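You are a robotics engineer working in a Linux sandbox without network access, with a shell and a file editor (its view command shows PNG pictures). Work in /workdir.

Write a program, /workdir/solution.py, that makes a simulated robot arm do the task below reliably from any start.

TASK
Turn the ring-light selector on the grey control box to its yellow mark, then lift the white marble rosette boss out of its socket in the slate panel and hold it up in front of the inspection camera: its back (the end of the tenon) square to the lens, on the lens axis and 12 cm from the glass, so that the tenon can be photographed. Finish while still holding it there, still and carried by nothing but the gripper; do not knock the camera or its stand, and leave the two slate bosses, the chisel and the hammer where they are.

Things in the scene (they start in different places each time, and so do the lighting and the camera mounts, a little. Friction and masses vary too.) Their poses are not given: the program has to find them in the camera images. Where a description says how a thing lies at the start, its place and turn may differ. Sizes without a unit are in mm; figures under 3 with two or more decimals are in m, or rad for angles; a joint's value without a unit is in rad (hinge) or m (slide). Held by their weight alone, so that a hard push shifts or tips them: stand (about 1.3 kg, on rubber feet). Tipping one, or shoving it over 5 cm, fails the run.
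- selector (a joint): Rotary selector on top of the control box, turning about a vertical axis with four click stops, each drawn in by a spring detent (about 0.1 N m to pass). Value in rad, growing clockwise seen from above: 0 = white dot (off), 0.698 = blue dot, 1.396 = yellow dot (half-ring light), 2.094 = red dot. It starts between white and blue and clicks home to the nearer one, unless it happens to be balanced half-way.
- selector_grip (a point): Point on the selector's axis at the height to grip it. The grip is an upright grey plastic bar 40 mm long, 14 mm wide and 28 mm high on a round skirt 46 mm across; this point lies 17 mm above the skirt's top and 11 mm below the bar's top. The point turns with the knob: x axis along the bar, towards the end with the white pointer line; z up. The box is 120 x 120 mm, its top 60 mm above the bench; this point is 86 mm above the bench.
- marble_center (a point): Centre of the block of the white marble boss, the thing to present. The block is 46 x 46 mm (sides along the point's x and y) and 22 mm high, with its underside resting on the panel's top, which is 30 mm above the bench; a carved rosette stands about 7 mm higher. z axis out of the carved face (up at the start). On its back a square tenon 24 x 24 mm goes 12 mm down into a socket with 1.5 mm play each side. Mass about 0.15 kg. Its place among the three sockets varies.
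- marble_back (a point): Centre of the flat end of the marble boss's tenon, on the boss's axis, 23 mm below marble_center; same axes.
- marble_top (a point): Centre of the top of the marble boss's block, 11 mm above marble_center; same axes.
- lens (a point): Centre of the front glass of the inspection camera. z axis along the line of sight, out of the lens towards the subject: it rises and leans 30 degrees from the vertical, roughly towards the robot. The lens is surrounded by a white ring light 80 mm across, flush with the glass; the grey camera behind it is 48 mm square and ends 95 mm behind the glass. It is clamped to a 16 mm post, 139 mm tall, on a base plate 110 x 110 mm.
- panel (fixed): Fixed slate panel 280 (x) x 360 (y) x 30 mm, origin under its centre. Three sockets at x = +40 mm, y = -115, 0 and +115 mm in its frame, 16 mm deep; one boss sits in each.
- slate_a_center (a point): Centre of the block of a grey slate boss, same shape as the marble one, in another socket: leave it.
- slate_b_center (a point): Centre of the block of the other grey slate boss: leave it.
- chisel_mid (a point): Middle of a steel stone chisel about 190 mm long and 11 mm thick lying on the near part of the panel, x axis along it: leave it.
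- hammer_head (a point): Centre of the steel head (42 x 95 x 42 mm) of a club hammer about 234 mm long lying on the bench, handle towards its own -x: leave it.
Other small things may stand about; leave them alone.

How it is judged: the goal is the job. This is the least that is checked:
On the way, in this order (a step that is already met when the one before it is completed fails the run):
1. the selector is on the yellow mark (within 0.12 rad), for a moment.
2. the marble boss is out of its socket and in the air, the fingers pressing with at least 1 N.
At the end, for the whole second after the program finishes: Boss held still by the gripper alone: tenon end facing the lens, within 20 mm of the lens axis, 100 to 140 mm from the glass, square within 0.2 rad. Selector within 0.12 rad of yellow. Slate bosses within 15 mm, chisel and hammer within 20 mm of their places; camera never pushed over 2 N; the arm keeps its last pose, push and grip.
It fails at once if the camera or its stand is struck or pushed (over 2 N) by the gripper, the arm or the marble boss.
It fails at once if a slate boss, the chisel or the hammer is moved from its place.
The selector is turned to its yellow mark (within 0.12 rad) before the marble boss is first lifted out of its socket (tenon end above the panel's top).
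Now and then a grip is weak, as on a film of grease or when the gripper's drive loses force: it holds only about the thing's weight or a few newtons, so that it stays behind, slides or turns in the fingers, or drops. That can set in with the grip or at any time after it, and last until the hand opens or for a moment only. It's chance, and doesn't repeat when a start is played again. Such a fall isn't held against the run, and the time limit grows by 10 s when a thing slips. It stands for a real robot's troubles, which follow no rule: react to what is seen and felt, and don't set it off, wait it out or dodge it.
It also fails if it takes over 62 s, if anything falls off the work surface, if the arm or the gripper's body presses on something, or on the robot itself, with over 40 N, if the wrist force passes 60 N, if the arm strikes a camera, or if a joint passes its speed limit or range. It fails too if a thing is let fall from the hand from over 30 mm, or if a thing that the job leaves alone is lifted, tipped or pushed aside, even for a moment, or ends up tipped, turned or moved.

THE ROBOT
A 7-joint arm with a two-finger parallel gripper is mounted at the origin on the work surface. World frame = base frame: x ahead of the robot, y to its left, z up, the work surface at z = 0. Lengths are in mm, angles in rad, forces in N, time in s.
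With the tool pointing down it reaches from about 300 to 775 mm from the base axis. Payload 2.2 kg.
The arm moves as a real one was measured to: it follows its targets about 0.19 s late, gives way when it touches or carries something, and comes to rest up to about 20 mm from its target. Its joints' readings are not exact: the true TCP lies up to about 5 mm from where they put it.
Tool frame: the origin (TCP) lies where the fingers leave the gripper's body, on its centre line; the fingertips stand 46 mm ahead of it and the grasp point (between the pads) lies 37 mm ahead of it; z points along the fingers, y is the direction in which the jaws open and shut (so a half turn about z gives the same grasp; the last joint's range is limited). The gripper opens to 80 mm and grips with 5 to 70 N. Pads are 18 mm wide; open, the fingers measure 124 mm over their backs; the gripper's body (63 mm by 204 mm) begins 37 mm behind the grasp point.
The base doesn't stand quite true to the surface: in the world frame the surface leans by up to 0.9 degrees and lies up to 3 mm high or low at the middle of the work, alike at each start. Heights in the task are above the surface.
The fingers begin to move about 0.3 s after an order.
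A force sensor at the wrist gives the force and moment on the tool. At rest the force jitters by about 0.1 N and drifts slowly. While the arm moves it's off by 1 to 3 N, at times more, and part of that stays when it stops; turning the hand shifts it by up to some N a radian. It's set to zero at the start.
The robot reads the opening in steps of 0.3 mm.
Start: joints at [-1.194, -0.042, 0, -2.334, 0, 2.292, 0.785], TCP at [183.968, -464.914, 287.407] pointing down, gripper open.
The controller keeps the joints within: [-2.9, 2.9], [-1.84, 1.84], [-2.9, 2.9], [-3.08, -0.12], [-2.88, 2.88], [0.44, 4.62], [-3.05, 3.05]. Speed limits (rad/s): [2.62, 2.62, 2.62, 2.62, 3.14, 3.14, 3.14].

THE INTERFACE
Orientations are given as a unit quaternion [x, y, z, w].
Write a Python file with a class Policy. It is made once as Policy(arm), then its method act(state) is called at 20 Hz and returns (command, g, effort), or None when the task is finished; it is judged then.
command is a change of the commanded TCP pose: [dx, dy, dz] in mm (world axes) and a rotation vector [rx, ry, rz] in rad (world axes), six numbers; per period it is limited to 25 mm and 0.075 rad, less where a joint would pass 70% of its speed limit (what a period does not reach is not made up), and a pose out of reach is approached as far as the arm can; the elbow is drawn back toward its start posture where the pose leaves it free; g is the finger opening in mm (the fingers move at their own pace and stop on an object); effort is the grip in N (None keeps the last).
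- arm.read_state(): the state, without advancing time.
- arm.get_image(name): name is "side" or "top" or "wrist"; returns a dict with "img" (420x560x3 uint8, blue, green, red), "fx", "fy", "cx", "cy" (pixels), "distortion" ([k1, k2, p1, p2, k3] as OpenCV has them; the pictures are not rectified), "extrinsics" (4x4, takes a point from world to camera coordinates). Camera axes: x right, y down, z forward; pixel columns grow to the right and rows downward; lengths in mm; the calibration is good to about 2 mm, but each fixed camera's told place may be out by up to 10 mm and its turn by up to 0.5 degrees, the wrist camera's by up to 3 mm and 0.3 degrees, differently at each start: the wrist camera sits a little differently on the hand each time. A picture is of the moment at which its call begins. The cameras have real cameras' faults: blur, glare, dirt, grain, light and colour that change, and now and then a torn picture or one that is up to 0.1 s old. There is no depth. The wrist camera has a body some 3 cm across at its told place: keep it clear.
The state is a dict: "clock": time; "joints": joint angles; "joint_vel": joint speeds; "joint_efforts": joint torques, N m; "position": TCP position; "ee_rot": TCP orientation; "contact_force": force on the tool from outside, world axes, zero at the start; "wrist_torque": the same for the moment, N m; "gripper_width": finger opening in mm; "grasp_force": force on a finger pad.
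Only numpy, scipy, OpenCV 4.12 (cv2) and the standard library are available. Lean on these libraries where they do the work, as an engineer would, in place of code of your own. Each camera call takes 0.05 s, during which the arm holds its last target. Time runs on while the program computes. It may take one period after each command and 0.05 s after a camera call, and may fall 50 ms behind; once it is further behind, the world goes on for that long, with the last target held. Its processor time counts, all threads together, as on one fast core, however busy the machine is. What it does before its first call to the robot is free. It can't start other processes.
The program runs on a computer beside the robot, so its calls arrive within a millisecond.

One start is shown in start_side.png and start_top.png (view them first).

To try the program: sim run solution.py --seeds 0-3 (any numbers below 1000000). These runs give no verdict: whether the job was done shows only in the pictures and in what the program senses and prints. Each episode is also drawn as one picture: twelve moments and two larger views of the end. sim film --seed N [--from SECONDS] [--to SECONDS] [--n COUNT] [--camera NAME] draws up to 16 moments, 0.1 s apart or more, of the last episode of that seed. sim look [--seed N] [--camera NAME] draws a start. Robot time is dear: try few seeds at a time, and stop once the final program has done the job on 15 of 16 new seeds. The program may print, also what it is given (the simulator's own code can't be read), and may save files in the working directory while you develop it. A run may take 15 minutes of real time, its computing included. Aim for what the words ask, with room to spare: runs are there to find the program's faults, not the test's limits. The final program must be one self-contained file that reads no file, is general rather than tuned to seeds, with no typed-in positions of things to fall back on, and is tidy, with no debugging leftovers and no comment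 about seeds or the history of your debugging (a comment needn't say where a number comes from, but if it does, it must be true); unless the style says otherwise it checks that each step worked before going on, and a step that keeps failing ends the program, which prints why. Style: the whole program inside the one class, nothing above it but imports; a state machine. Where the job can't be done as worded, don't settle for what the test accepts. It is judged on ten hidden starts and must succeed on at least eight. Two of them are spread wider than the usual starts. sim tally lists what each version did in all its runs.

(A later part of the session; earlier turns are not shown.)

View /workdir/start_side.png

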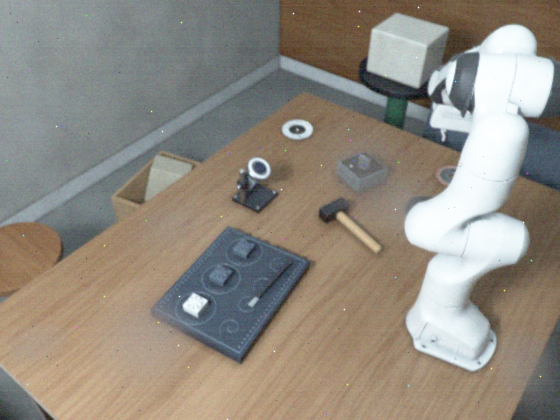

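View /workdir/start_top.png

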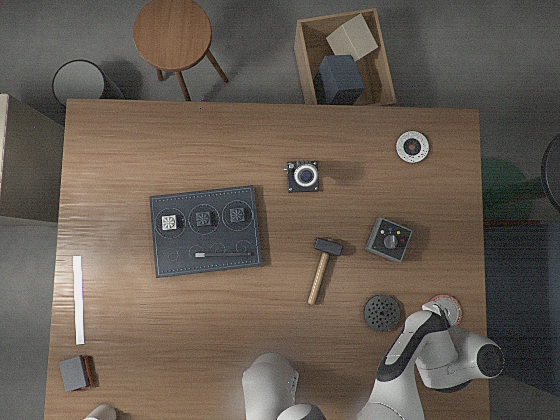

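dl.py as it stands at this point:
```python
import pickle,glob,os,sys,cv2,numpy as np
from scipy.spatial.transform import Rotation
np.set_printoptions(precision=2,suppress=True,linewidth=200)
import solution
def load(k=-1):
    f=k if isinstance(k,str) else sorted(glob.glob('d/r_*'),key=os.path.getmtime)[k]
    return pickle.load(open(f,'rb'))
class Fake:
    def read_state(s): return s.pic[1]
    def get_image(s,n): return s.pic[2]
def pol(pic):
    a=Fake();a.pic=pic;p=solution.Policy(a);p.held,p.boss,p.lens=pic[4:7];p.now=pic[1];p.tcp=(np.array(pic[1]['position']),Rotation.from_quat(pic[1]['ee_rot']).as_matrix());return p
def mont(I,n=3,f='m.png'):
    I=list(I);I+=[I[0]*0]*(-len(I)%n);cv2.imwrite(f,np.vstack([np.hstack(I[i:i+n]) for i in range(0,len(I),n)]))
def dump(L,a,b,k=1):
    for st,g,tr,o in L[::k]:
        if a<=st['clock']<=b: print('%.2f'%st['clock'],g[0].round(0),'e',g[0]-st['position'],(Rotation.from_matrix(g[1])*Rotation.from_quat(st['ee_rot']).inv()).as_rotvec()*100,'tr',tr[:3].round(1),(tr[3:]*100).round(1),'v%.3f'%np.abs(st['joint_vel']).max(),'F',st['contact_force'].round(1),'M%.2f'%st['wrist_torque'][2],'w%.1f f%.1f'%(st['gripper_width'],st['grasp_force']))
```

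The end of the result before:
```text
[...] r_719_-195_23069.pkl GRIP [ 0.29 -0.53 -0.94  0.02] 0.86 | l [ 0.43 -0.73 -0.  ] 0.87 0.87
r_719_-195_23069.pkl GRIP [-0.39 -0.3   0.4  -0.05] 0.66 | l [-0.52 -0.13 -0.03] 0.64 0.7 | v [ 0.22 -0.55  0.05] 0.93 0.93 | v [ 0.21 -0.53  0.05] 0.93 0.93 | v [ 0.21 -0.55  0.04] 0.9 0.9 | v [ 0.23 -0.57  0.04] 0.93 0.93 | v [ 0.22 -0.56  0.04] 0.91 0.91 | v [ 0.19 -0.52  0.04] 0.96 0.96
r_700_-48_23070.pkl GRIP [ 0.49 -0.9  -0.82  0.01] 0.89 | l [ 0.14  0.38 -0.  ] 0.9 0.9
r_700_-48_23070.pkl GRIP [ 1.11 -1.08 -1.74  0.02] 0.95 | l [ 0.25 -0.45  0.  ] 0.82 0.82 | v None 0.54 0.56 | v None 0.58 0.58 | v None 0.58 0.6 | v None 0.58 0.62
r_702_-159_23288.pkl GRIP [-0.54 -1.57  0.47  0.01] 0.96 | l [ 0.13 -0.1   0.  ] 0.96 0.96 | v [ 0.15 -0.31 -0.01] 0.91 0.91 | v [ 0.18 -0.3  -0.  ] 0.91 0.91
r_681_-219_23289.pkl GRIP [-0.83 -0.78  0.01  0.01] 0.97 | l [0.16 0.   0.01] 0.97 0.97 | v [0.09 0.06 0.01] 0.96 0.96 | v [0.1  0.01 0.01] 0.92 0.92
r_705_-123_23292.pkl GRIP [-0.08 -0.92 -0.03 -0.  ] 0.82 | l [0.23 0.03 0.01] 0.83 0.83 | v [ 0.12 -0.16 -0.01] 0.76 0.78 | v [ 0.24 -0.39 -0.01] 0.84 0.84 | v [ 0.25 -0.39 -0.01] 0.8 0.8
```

```bash
cd /workdir; cat solution.py devtail.py droptail.py > dev.py; sim run dev.py --seeds 6,70,71 | grep -v -E "s  (survey|read_selector|turn_selector|measure_lens|measure_boss|grip|lift|verify)$|printed|drawn"
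```

```text
seed 6: ran (28.54 s, 1.89 s of it while the program computed)
  peaks (forces smoothed over 0.04 s; joint_speed as a share of its limit): {'wrist_N': 2.91, 'joint_speed': 0.39}
      6.9 s  grasp
     14.3 s  present
    DROP [654.01  69.66 270.38]
     15.9 s  the boss dropped
     15.9 s  search
     18.4 s  cannot find the fallen boss
     18.4 s  search
     25.6 s  the boss lies tilted by 90 degrees
     25.6 s  grasp
     25.6 s  giving up: the boss lies face down or hemmed in, so it cannot be taken fit for presenting
    saved d/r_719_-195_23365.pkl
seed 70: ran (24.0 s, 1.95 s of it while the program computed)
  peaks (forces smoothed over 0.04 s; joint_speed as a share of its limit): {'wrist_N': 5.53, 'joint_speed': 0.52}
      7.3 s  grasp
     14.8 s  present
    DROP [601.62  25.47 281.08]
     17.1 s  the boss dropped
     17.1 s  search
     21.2 s  the boss lies tilted by 164 degrees
     21.2 s  grasp
     21.2 s  giving up: the boss lies face down or hemmed in, so it cannot be taken fit for presenting
    saved d/r_691_-281_23363.pkl
seed 71: ran (42.15 s, 2.2 s of it while the program computed)
  peaks (forces smoothed over 0.04 s; joint_speed as a share of its limit): {'wrist_N': 2.56, 'joint_speed': 0.43}
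      6.8 s  grasp
     14.2 s  present
    DROP [555.7  -72.6  284.24]
     16.5 s  the boss dropped
     16.5 s  search
     20.4 s  the boss lies tilted by 9 degrees
     20.4 s  grasp
     33.8 s  present
     40.6 s  tenon 120 mm from the glass, 1 mm off its axis, 0.00 rad from square
     40.9 s  done
    saved d/r_641_-253_23381.pkl
    lens recheck (array([ 0.39, -0.55, -0.88]), np.float64(0.02)) [-0.47  0.22  0.01 -1.99  0.31  2.33  0.52]
3 run
```

```bash
cd /workdir; python3 - <<'E'
from dl import *
out=[]
for f in ('d/r_719_-195_23365.pkl','d/r_691_-281_23363.pkl'):
  L,P,M=load(f);out+=[p[2]['img'] for p in P if p[3]=='search']
mont(out,3)
E
```

View /workdir/m.png

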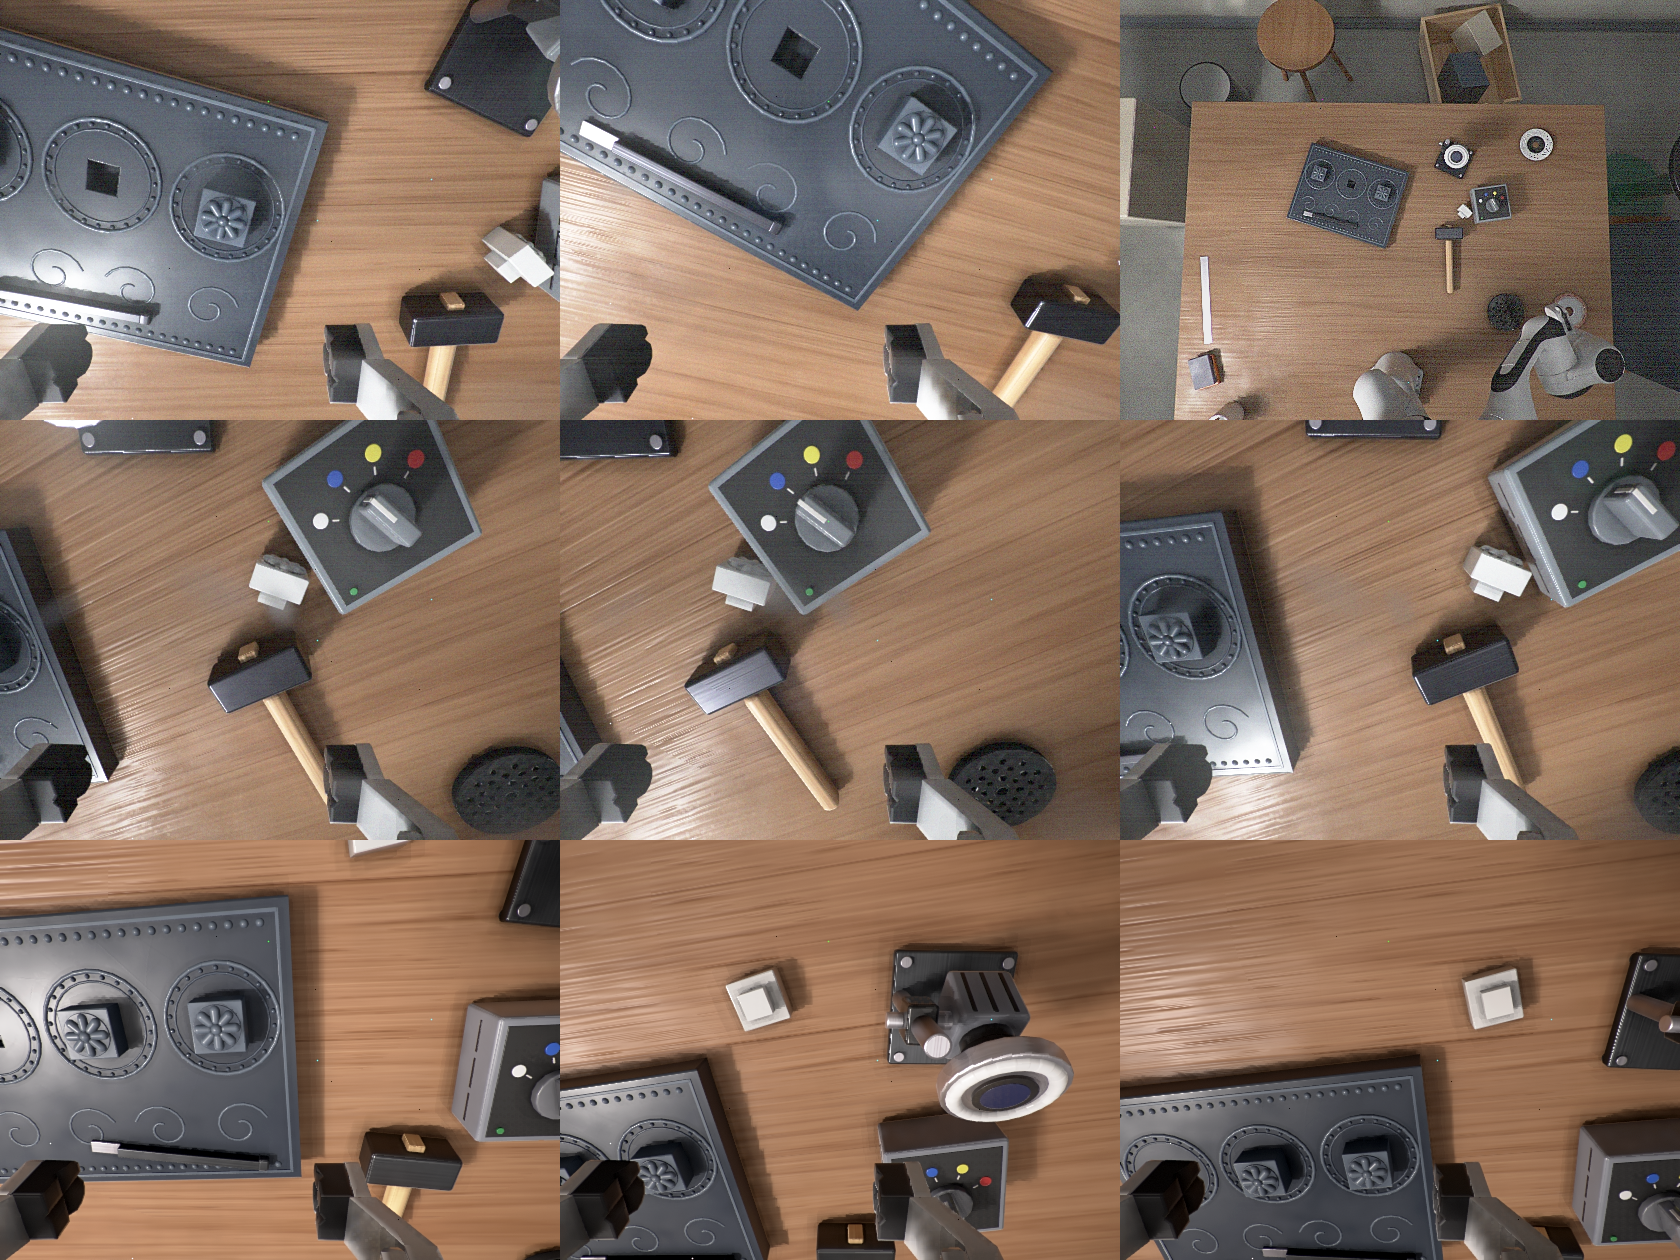

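```bash
cd /workdir; awk 'length>120' solution.py; sim run solution.py --seeds 2000-2007 | grep -v -E "s  (survey|read_selector|turn_selector|measure_lens|measure_boss|grasp|grip|lift|present|verify)$|printed"
```

```text
seed 2000: ran (31.69 s, 0.89 s of it while the program computed)
  peaks (forces smoothed over 0.04 s; joint_speed as a share of its limit): {'wrist_N': 9.2, 'joint_speed': 0.43}
      3.4 s  selector at 0.71 rad
     10.7 s  selector at 1.39 rad
     29.2 s  the boss shifted in the hand
     30.3 s  tenon 120 mm from the glass, 2 mm off its axis, 0.01 rad from square
     30.4 s  done
seed 2001: ran (32.72 s, 0.72 s of it while the program computed)
  peaks (forces smoothed over 0.04 s; joint_speed as a share of its limit): {'wrist_N': 11.76, 'joint_speed': 0.37}
      3.3 s  selector at 0.00 rad
     12.1 s  selector at 1.39 rad
     31.2 s  tenon 121 mm from the glass, 1 mm off its axis, 0.01 rad from square
     31.4 s  done
seed 2002: ran (27.37 s, 0.38 s of it while the program computed)
  peaks (forces smoothed over 0.04 s; joint_speed as a share of its limit): {'wrist_N': 5.93, 'joint_speed': 0.37}
      2.9 s  selector at 0.69 rad
     10.1 s  selector at 1.40 rad
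     26.0 s  tenon 120 mm from the glass, 1 mm off its axis, 0.01 rad from square
     26.1 s  done
seed 2003: ran (29.16 s, 0.51 s of it while the program computed)
  peaks (forces smoothed over 0.04 s; joint_speed as a share of its limit): {'wrist_N': 8.15, 'joint_speed': 0.29}
      3.6 s  selector at 0.69 rad
     11.1 s  selector at 1.40 rad
     27.7 s  tenon 121 mm from the glass, 1 mm off its axis, 0.00 rad from square
     27.9 s  done
seed 2004: ran (32.42 s, 0.57 s of it while the program computed)
  peaks (forces smoothed over 0.04 s; joint_speed as a share of its limit): {'wrist_N': 8.63, 'joint_speed': 0.34}
      3.0 s  selector at -0.00 rad
     12.0 s  selector at 1.40 rad
     30.9 s  tenon 119 mm from the glass, 1 mm off its axis, 0.00 rad from square
     31.1 s  done
seed 2005: ran (29.57 s, 0.47 s of it while the program computed)
  peaks (forces smoothed over 0.04 s; joint_speed as a share of its limit): {'wrist_N': 10.41, 'joint_speed': 0.3}
      3.0 s  selector at 0.70 rad
      9.9 s  selector at 1.39 rad
     28.1 s  tenon 121 mm from the glass, 1 mm off its axis, 0.00 rad from square
     28.3 s  done
seed 2006: ran (36.22 s, 0.57 s of it while the program computed)
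  peaks (forces smoothed over 0.04 s; joint_speed as a share of its limit): {'wrist_N': 11.4, 'joint_speed': 0.35}
      3.5 s  selector at 0.00 rad
     12.4 s  selector at 1.40 rad
     23.4 s  the grip on the boss lost its force
     23.4 s  regrip
     26.7 s  the grip on the boss lost its force
     26.7 s  regrip
     34.7 s  tenon 121 mm from the glass, 0 mm off its axis, 0.00 rad from square
     34.9 s  done
seed 2007: ran (30.82 s, 0.42 s of it while the program computed)
  peaks (forces smoothed over 0.04 s; joint_speed as a share of its limit): {'wrist_N': 11.27, 'joint_speed': 0.37}
      3.2 s  selector at 0.01 rad
     12.3 s  selector at 1.39 rad
     29.4 s  tenon 119 mm from the glass, 1 mm off its axis, 0.00 rad from square
     29.5 s  done
seed 2000 drawn, picture: /workdir/pics/film_41_2000.png
seed 2001 drawn, picture: /workdir/pics/film_41_2001.png
seed 2002 drawn, picture: /workdir/pics/film_41_2002.png
seed 2003 drawn, picture: /workdir/pics/film_41_2003.png
seed 2004 drawn, picture: /workdir/pics/film_41_2004.png
seed 2005 drawn, picture: /workdir/pics/film_41_2005.png
seed 2006 drawn, picture: /workdir/pics/film_41_2006.png
seed 2007 drawn, picture: /workdir/pics/film_41_2007.png
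8 run
```

```bash
cd /workdir; sim film --seed 2000 --from 21.5 --to 31.5 --n 9 --camera wrist; cp $(ls -t pics/part* | head -1) m2.png; python3 -c "
from dl import *
mont([cv2.imread(f'pics/film_41_{s}.png')[675:] for s in range(2000,2008)],2)"
```

View /workdir/m.png

View /workdir/m2.png

```text
picture: /workdir/pics/part_2_2000.png
```

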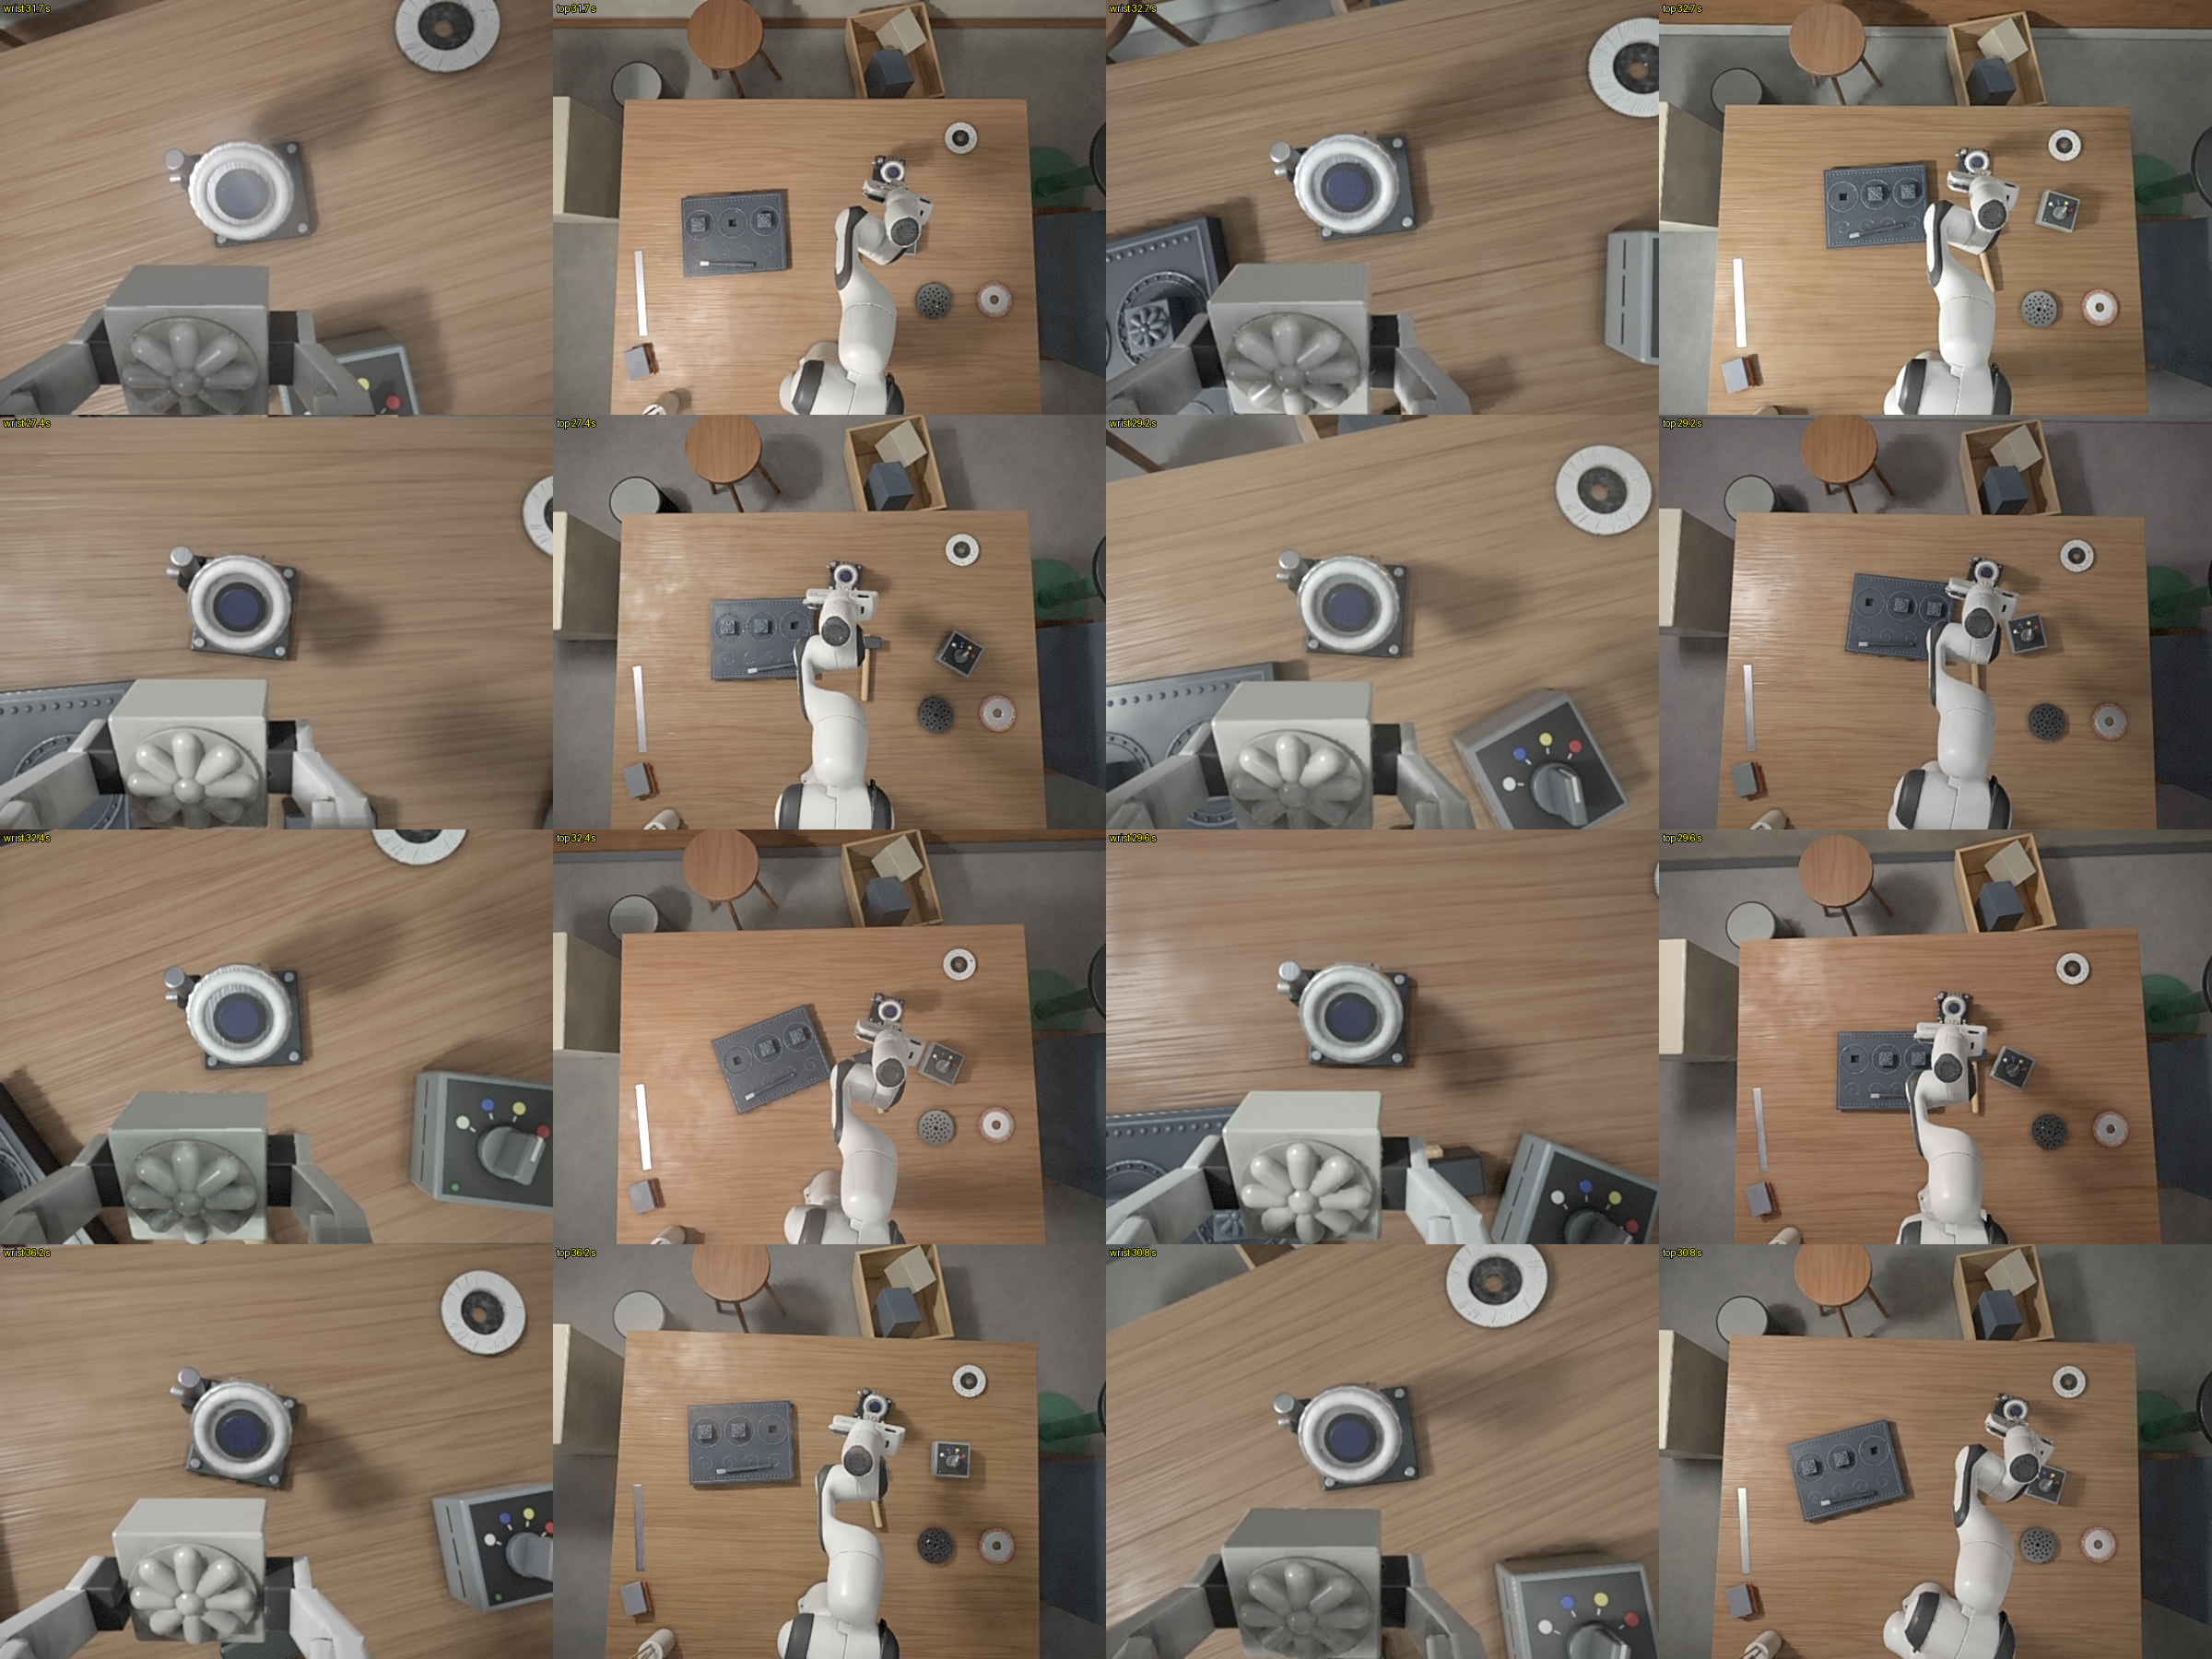

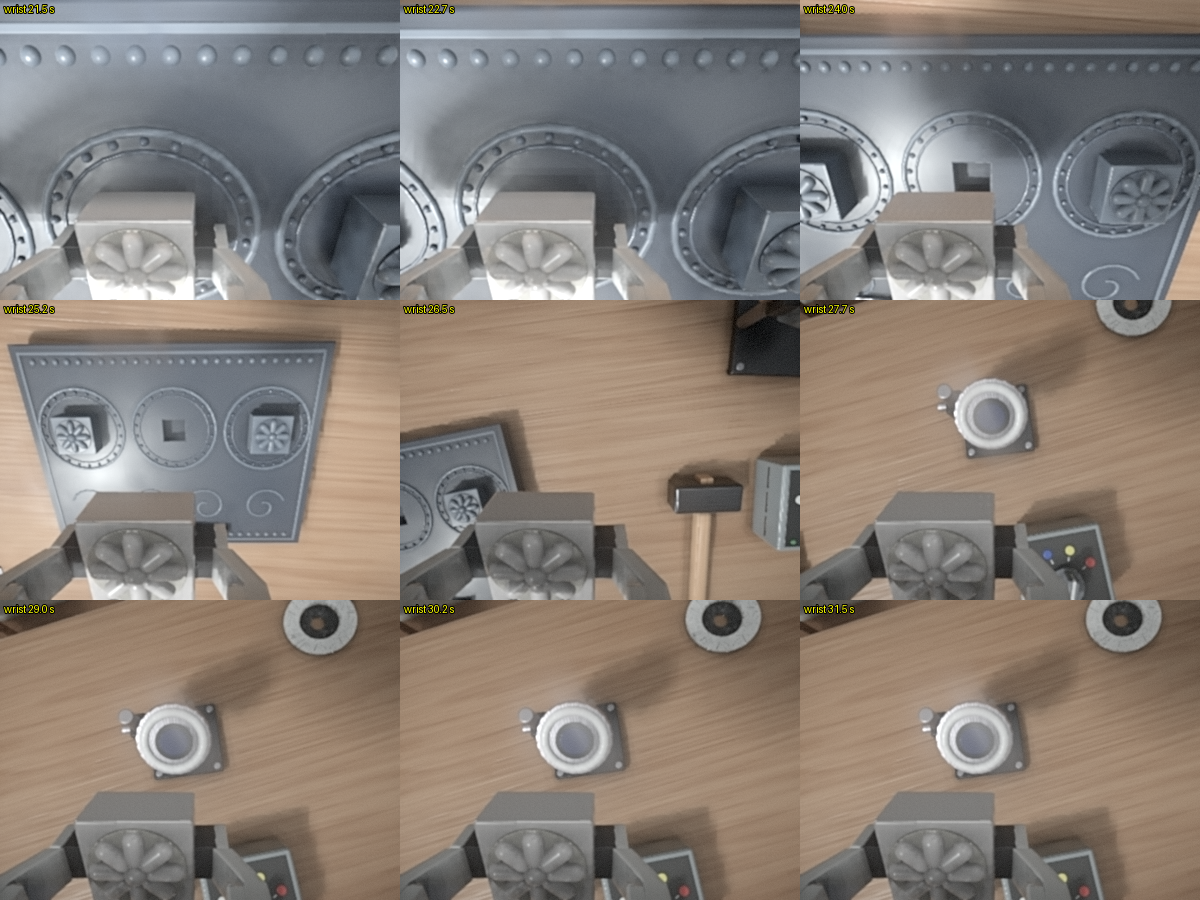

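```bash
cd /workdir; sim run solution.py --seeds 2008-2015 | grep -v -E "s  (survey|read_selector|turn_selector|measure_lens|measure_boss|grasp|grip|lift|present|verify)$|printed|drawn"; python3 -c "
from dl import *
mont([cv2.imread(glob.glob(f'pics/film_*_{s}.png')[0])[675:] for s in range(2008,2016)],2)"; sim tally | tail -8
```

View /workdir/m.png

```text
seed 2008: ran (29.3 s, 0.5 s of it while the program computed)
  peaks (forces smoothed over 0.04 s; joint_speed as a share of its limit): {'wrist_N': 9.54, 'joint_speed': 0.36}
      3.1 s  selector at 0.70 rad
      9.9 s  selector at 1.39 rad
     27.9 s  tenon 121 mm from the glass, 1 mm off its axis, 0.02 rad from square
     28.0 s  done
seed 2009: ran (30.32 s, 0.38 s of it while the program computed)
  peaks (forces smoothed over 0.04 s; joint_speed as a share of its limit): {'wrist_N': 7.15, 'joint_speed': 0.3}
      3.2 s  selector at 0.70 rad
     11.1 s  selector at 1.39 rad
     28.9 s  tenon 121 mm from the glass, 0 mm off its axis, 0.00 rad from square
     29.0 s  done
seed 2010: ran (30.55 s, 0.7 s of it while the program computed)
  peaks (forces smoothed over 0.04 s; joint_speed as a share of its limit): {'wrist_N': 11.34, 'joint_speed': 0.29}
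      3.5 s  selector at 0.70 rad
     10.7 s  selector at 1.39 rad
     29.0 s  tenon 119 mm from the glass, 1 mm off its axis, 0.01 rad from square
     29.2 s  done
seed 2011: ran (30.37 s, 0.37 s of it while the program computed)
  peaks (forces smoothed over 0.04 s; joint_speed as a share of its limit): {'wrist_N': 11.01, 'joint_speed': 0.32}
      3.3 s  selector at 0.68 rad
     10.1 s  selector at 1.38 rad
     29.0 s  tenon 120 mm from the glass, 1 mm off its axis, 0.00 rad from square
     29.1 s  done
seed 2012: ran (29.38 s, 0.53 s of it while the program computed)
  peaks (forces smoothed over 0.04 s; joint_speed as a share of its limit): {'wrist_N': 11.44, 'joint_speed': 0.29}
      3.6 s  selector at 0.70 rad
     10.2 s  selector at 1.40 rad
     28.0 s  tenon 120 mm from the glass, 1 mm off its axis, 0.00 rad from square
     28.1 s  done
seed 2013: ran (30.75 s, 0.35 s of it while the program computed)
  peaks (forces smoothed over 0.04 s; joint_speed as a share of its limit): {'wrist_N': 8.02, 'joint_speed': 0.36}
      3.1 s  selector at 0.01 rad
     11.8 s  selector at 1.39 rad
     29.4 s  tenon 122 mm from the glass, 1 mm off its axis, 0.00 rad from square
     29.4 s  done
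seed 2014: ran (32.96 s, 0.56 s of it while the program computed)
  peaks (forces smoothed over 0.04 s; joint_speed as a share of its limit): {'wrist_N': 12.01, 'joint_speed': 0.34}
      3.8 s  selector at 0.01 rad
     12.7 s  selector at 1.41 rad
     31.5 s  tenon 120 mm from the glass, 1 mm off its axis, 0.00 rad from square
     31.7 s  done
seed 2015: ran (30.13 s, 0.63 s of it while the program computed)
  peaks (forces smoothed over 0.04 s; joint_speed as a share of its limit): {'wrist_N': 12.87, 'joint_speed': 0.34}
      3.5 s  selector at 0.70 rad
     10.3 s  selector at 1.38 rad
     28.6 s  tenon 119 mm from the glass, 1 mm off its axis, 0.04 rad from square
     28.8 s  done
8 run
version 6, dev.py: 2 runs, on seeds 3-4; peak wrist force 11 N, highest fall 190 mm, largest shift of a thing to be left alone 187 mm
version 7, dev.py: 6 runs, on seeds 5,11,13,21,33,39; peak wrist force 14 N, highest fall 0 mm, largest shift of a thing to be left alone 0 mm
version 8, dev.py: 4 runs, on seeds 52,57,60-61; peak wrist force 23 N, highest fall 204 mm, largest shift of a thing to be left alone 40 mm
version 9, dev.py: 2 runs, on seeds 6,52; peak wrist force 14 N, highest fall 129 mm, largest shift of a thing to be left alone 0 mm
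version 10, solution.py: 6 runs, on seeds 1000-1005; peak wrist force 12 N, highest fall 0 mm, largest shift of a thing to be left alone 0 mm
version 11, dev.py: 3 runs, on seeds 1002,1004-1005; peak wrist force 3 N, highest fall 0 mm, largest shift of a thing to be left alone 0 mm
version 12, dev.py: 3 runs, on seeds 6,70-71; peak wrist force 6 N, highest fall 186 mm, largest shift of a thing to be left alone 0 mm
version 13, solution.py as it stands: 16 runs, on seeds 2000-2015; peak wrist force 13 N, highest fall 0 mm, largest shift of a thing to be left alone 0 mm
```

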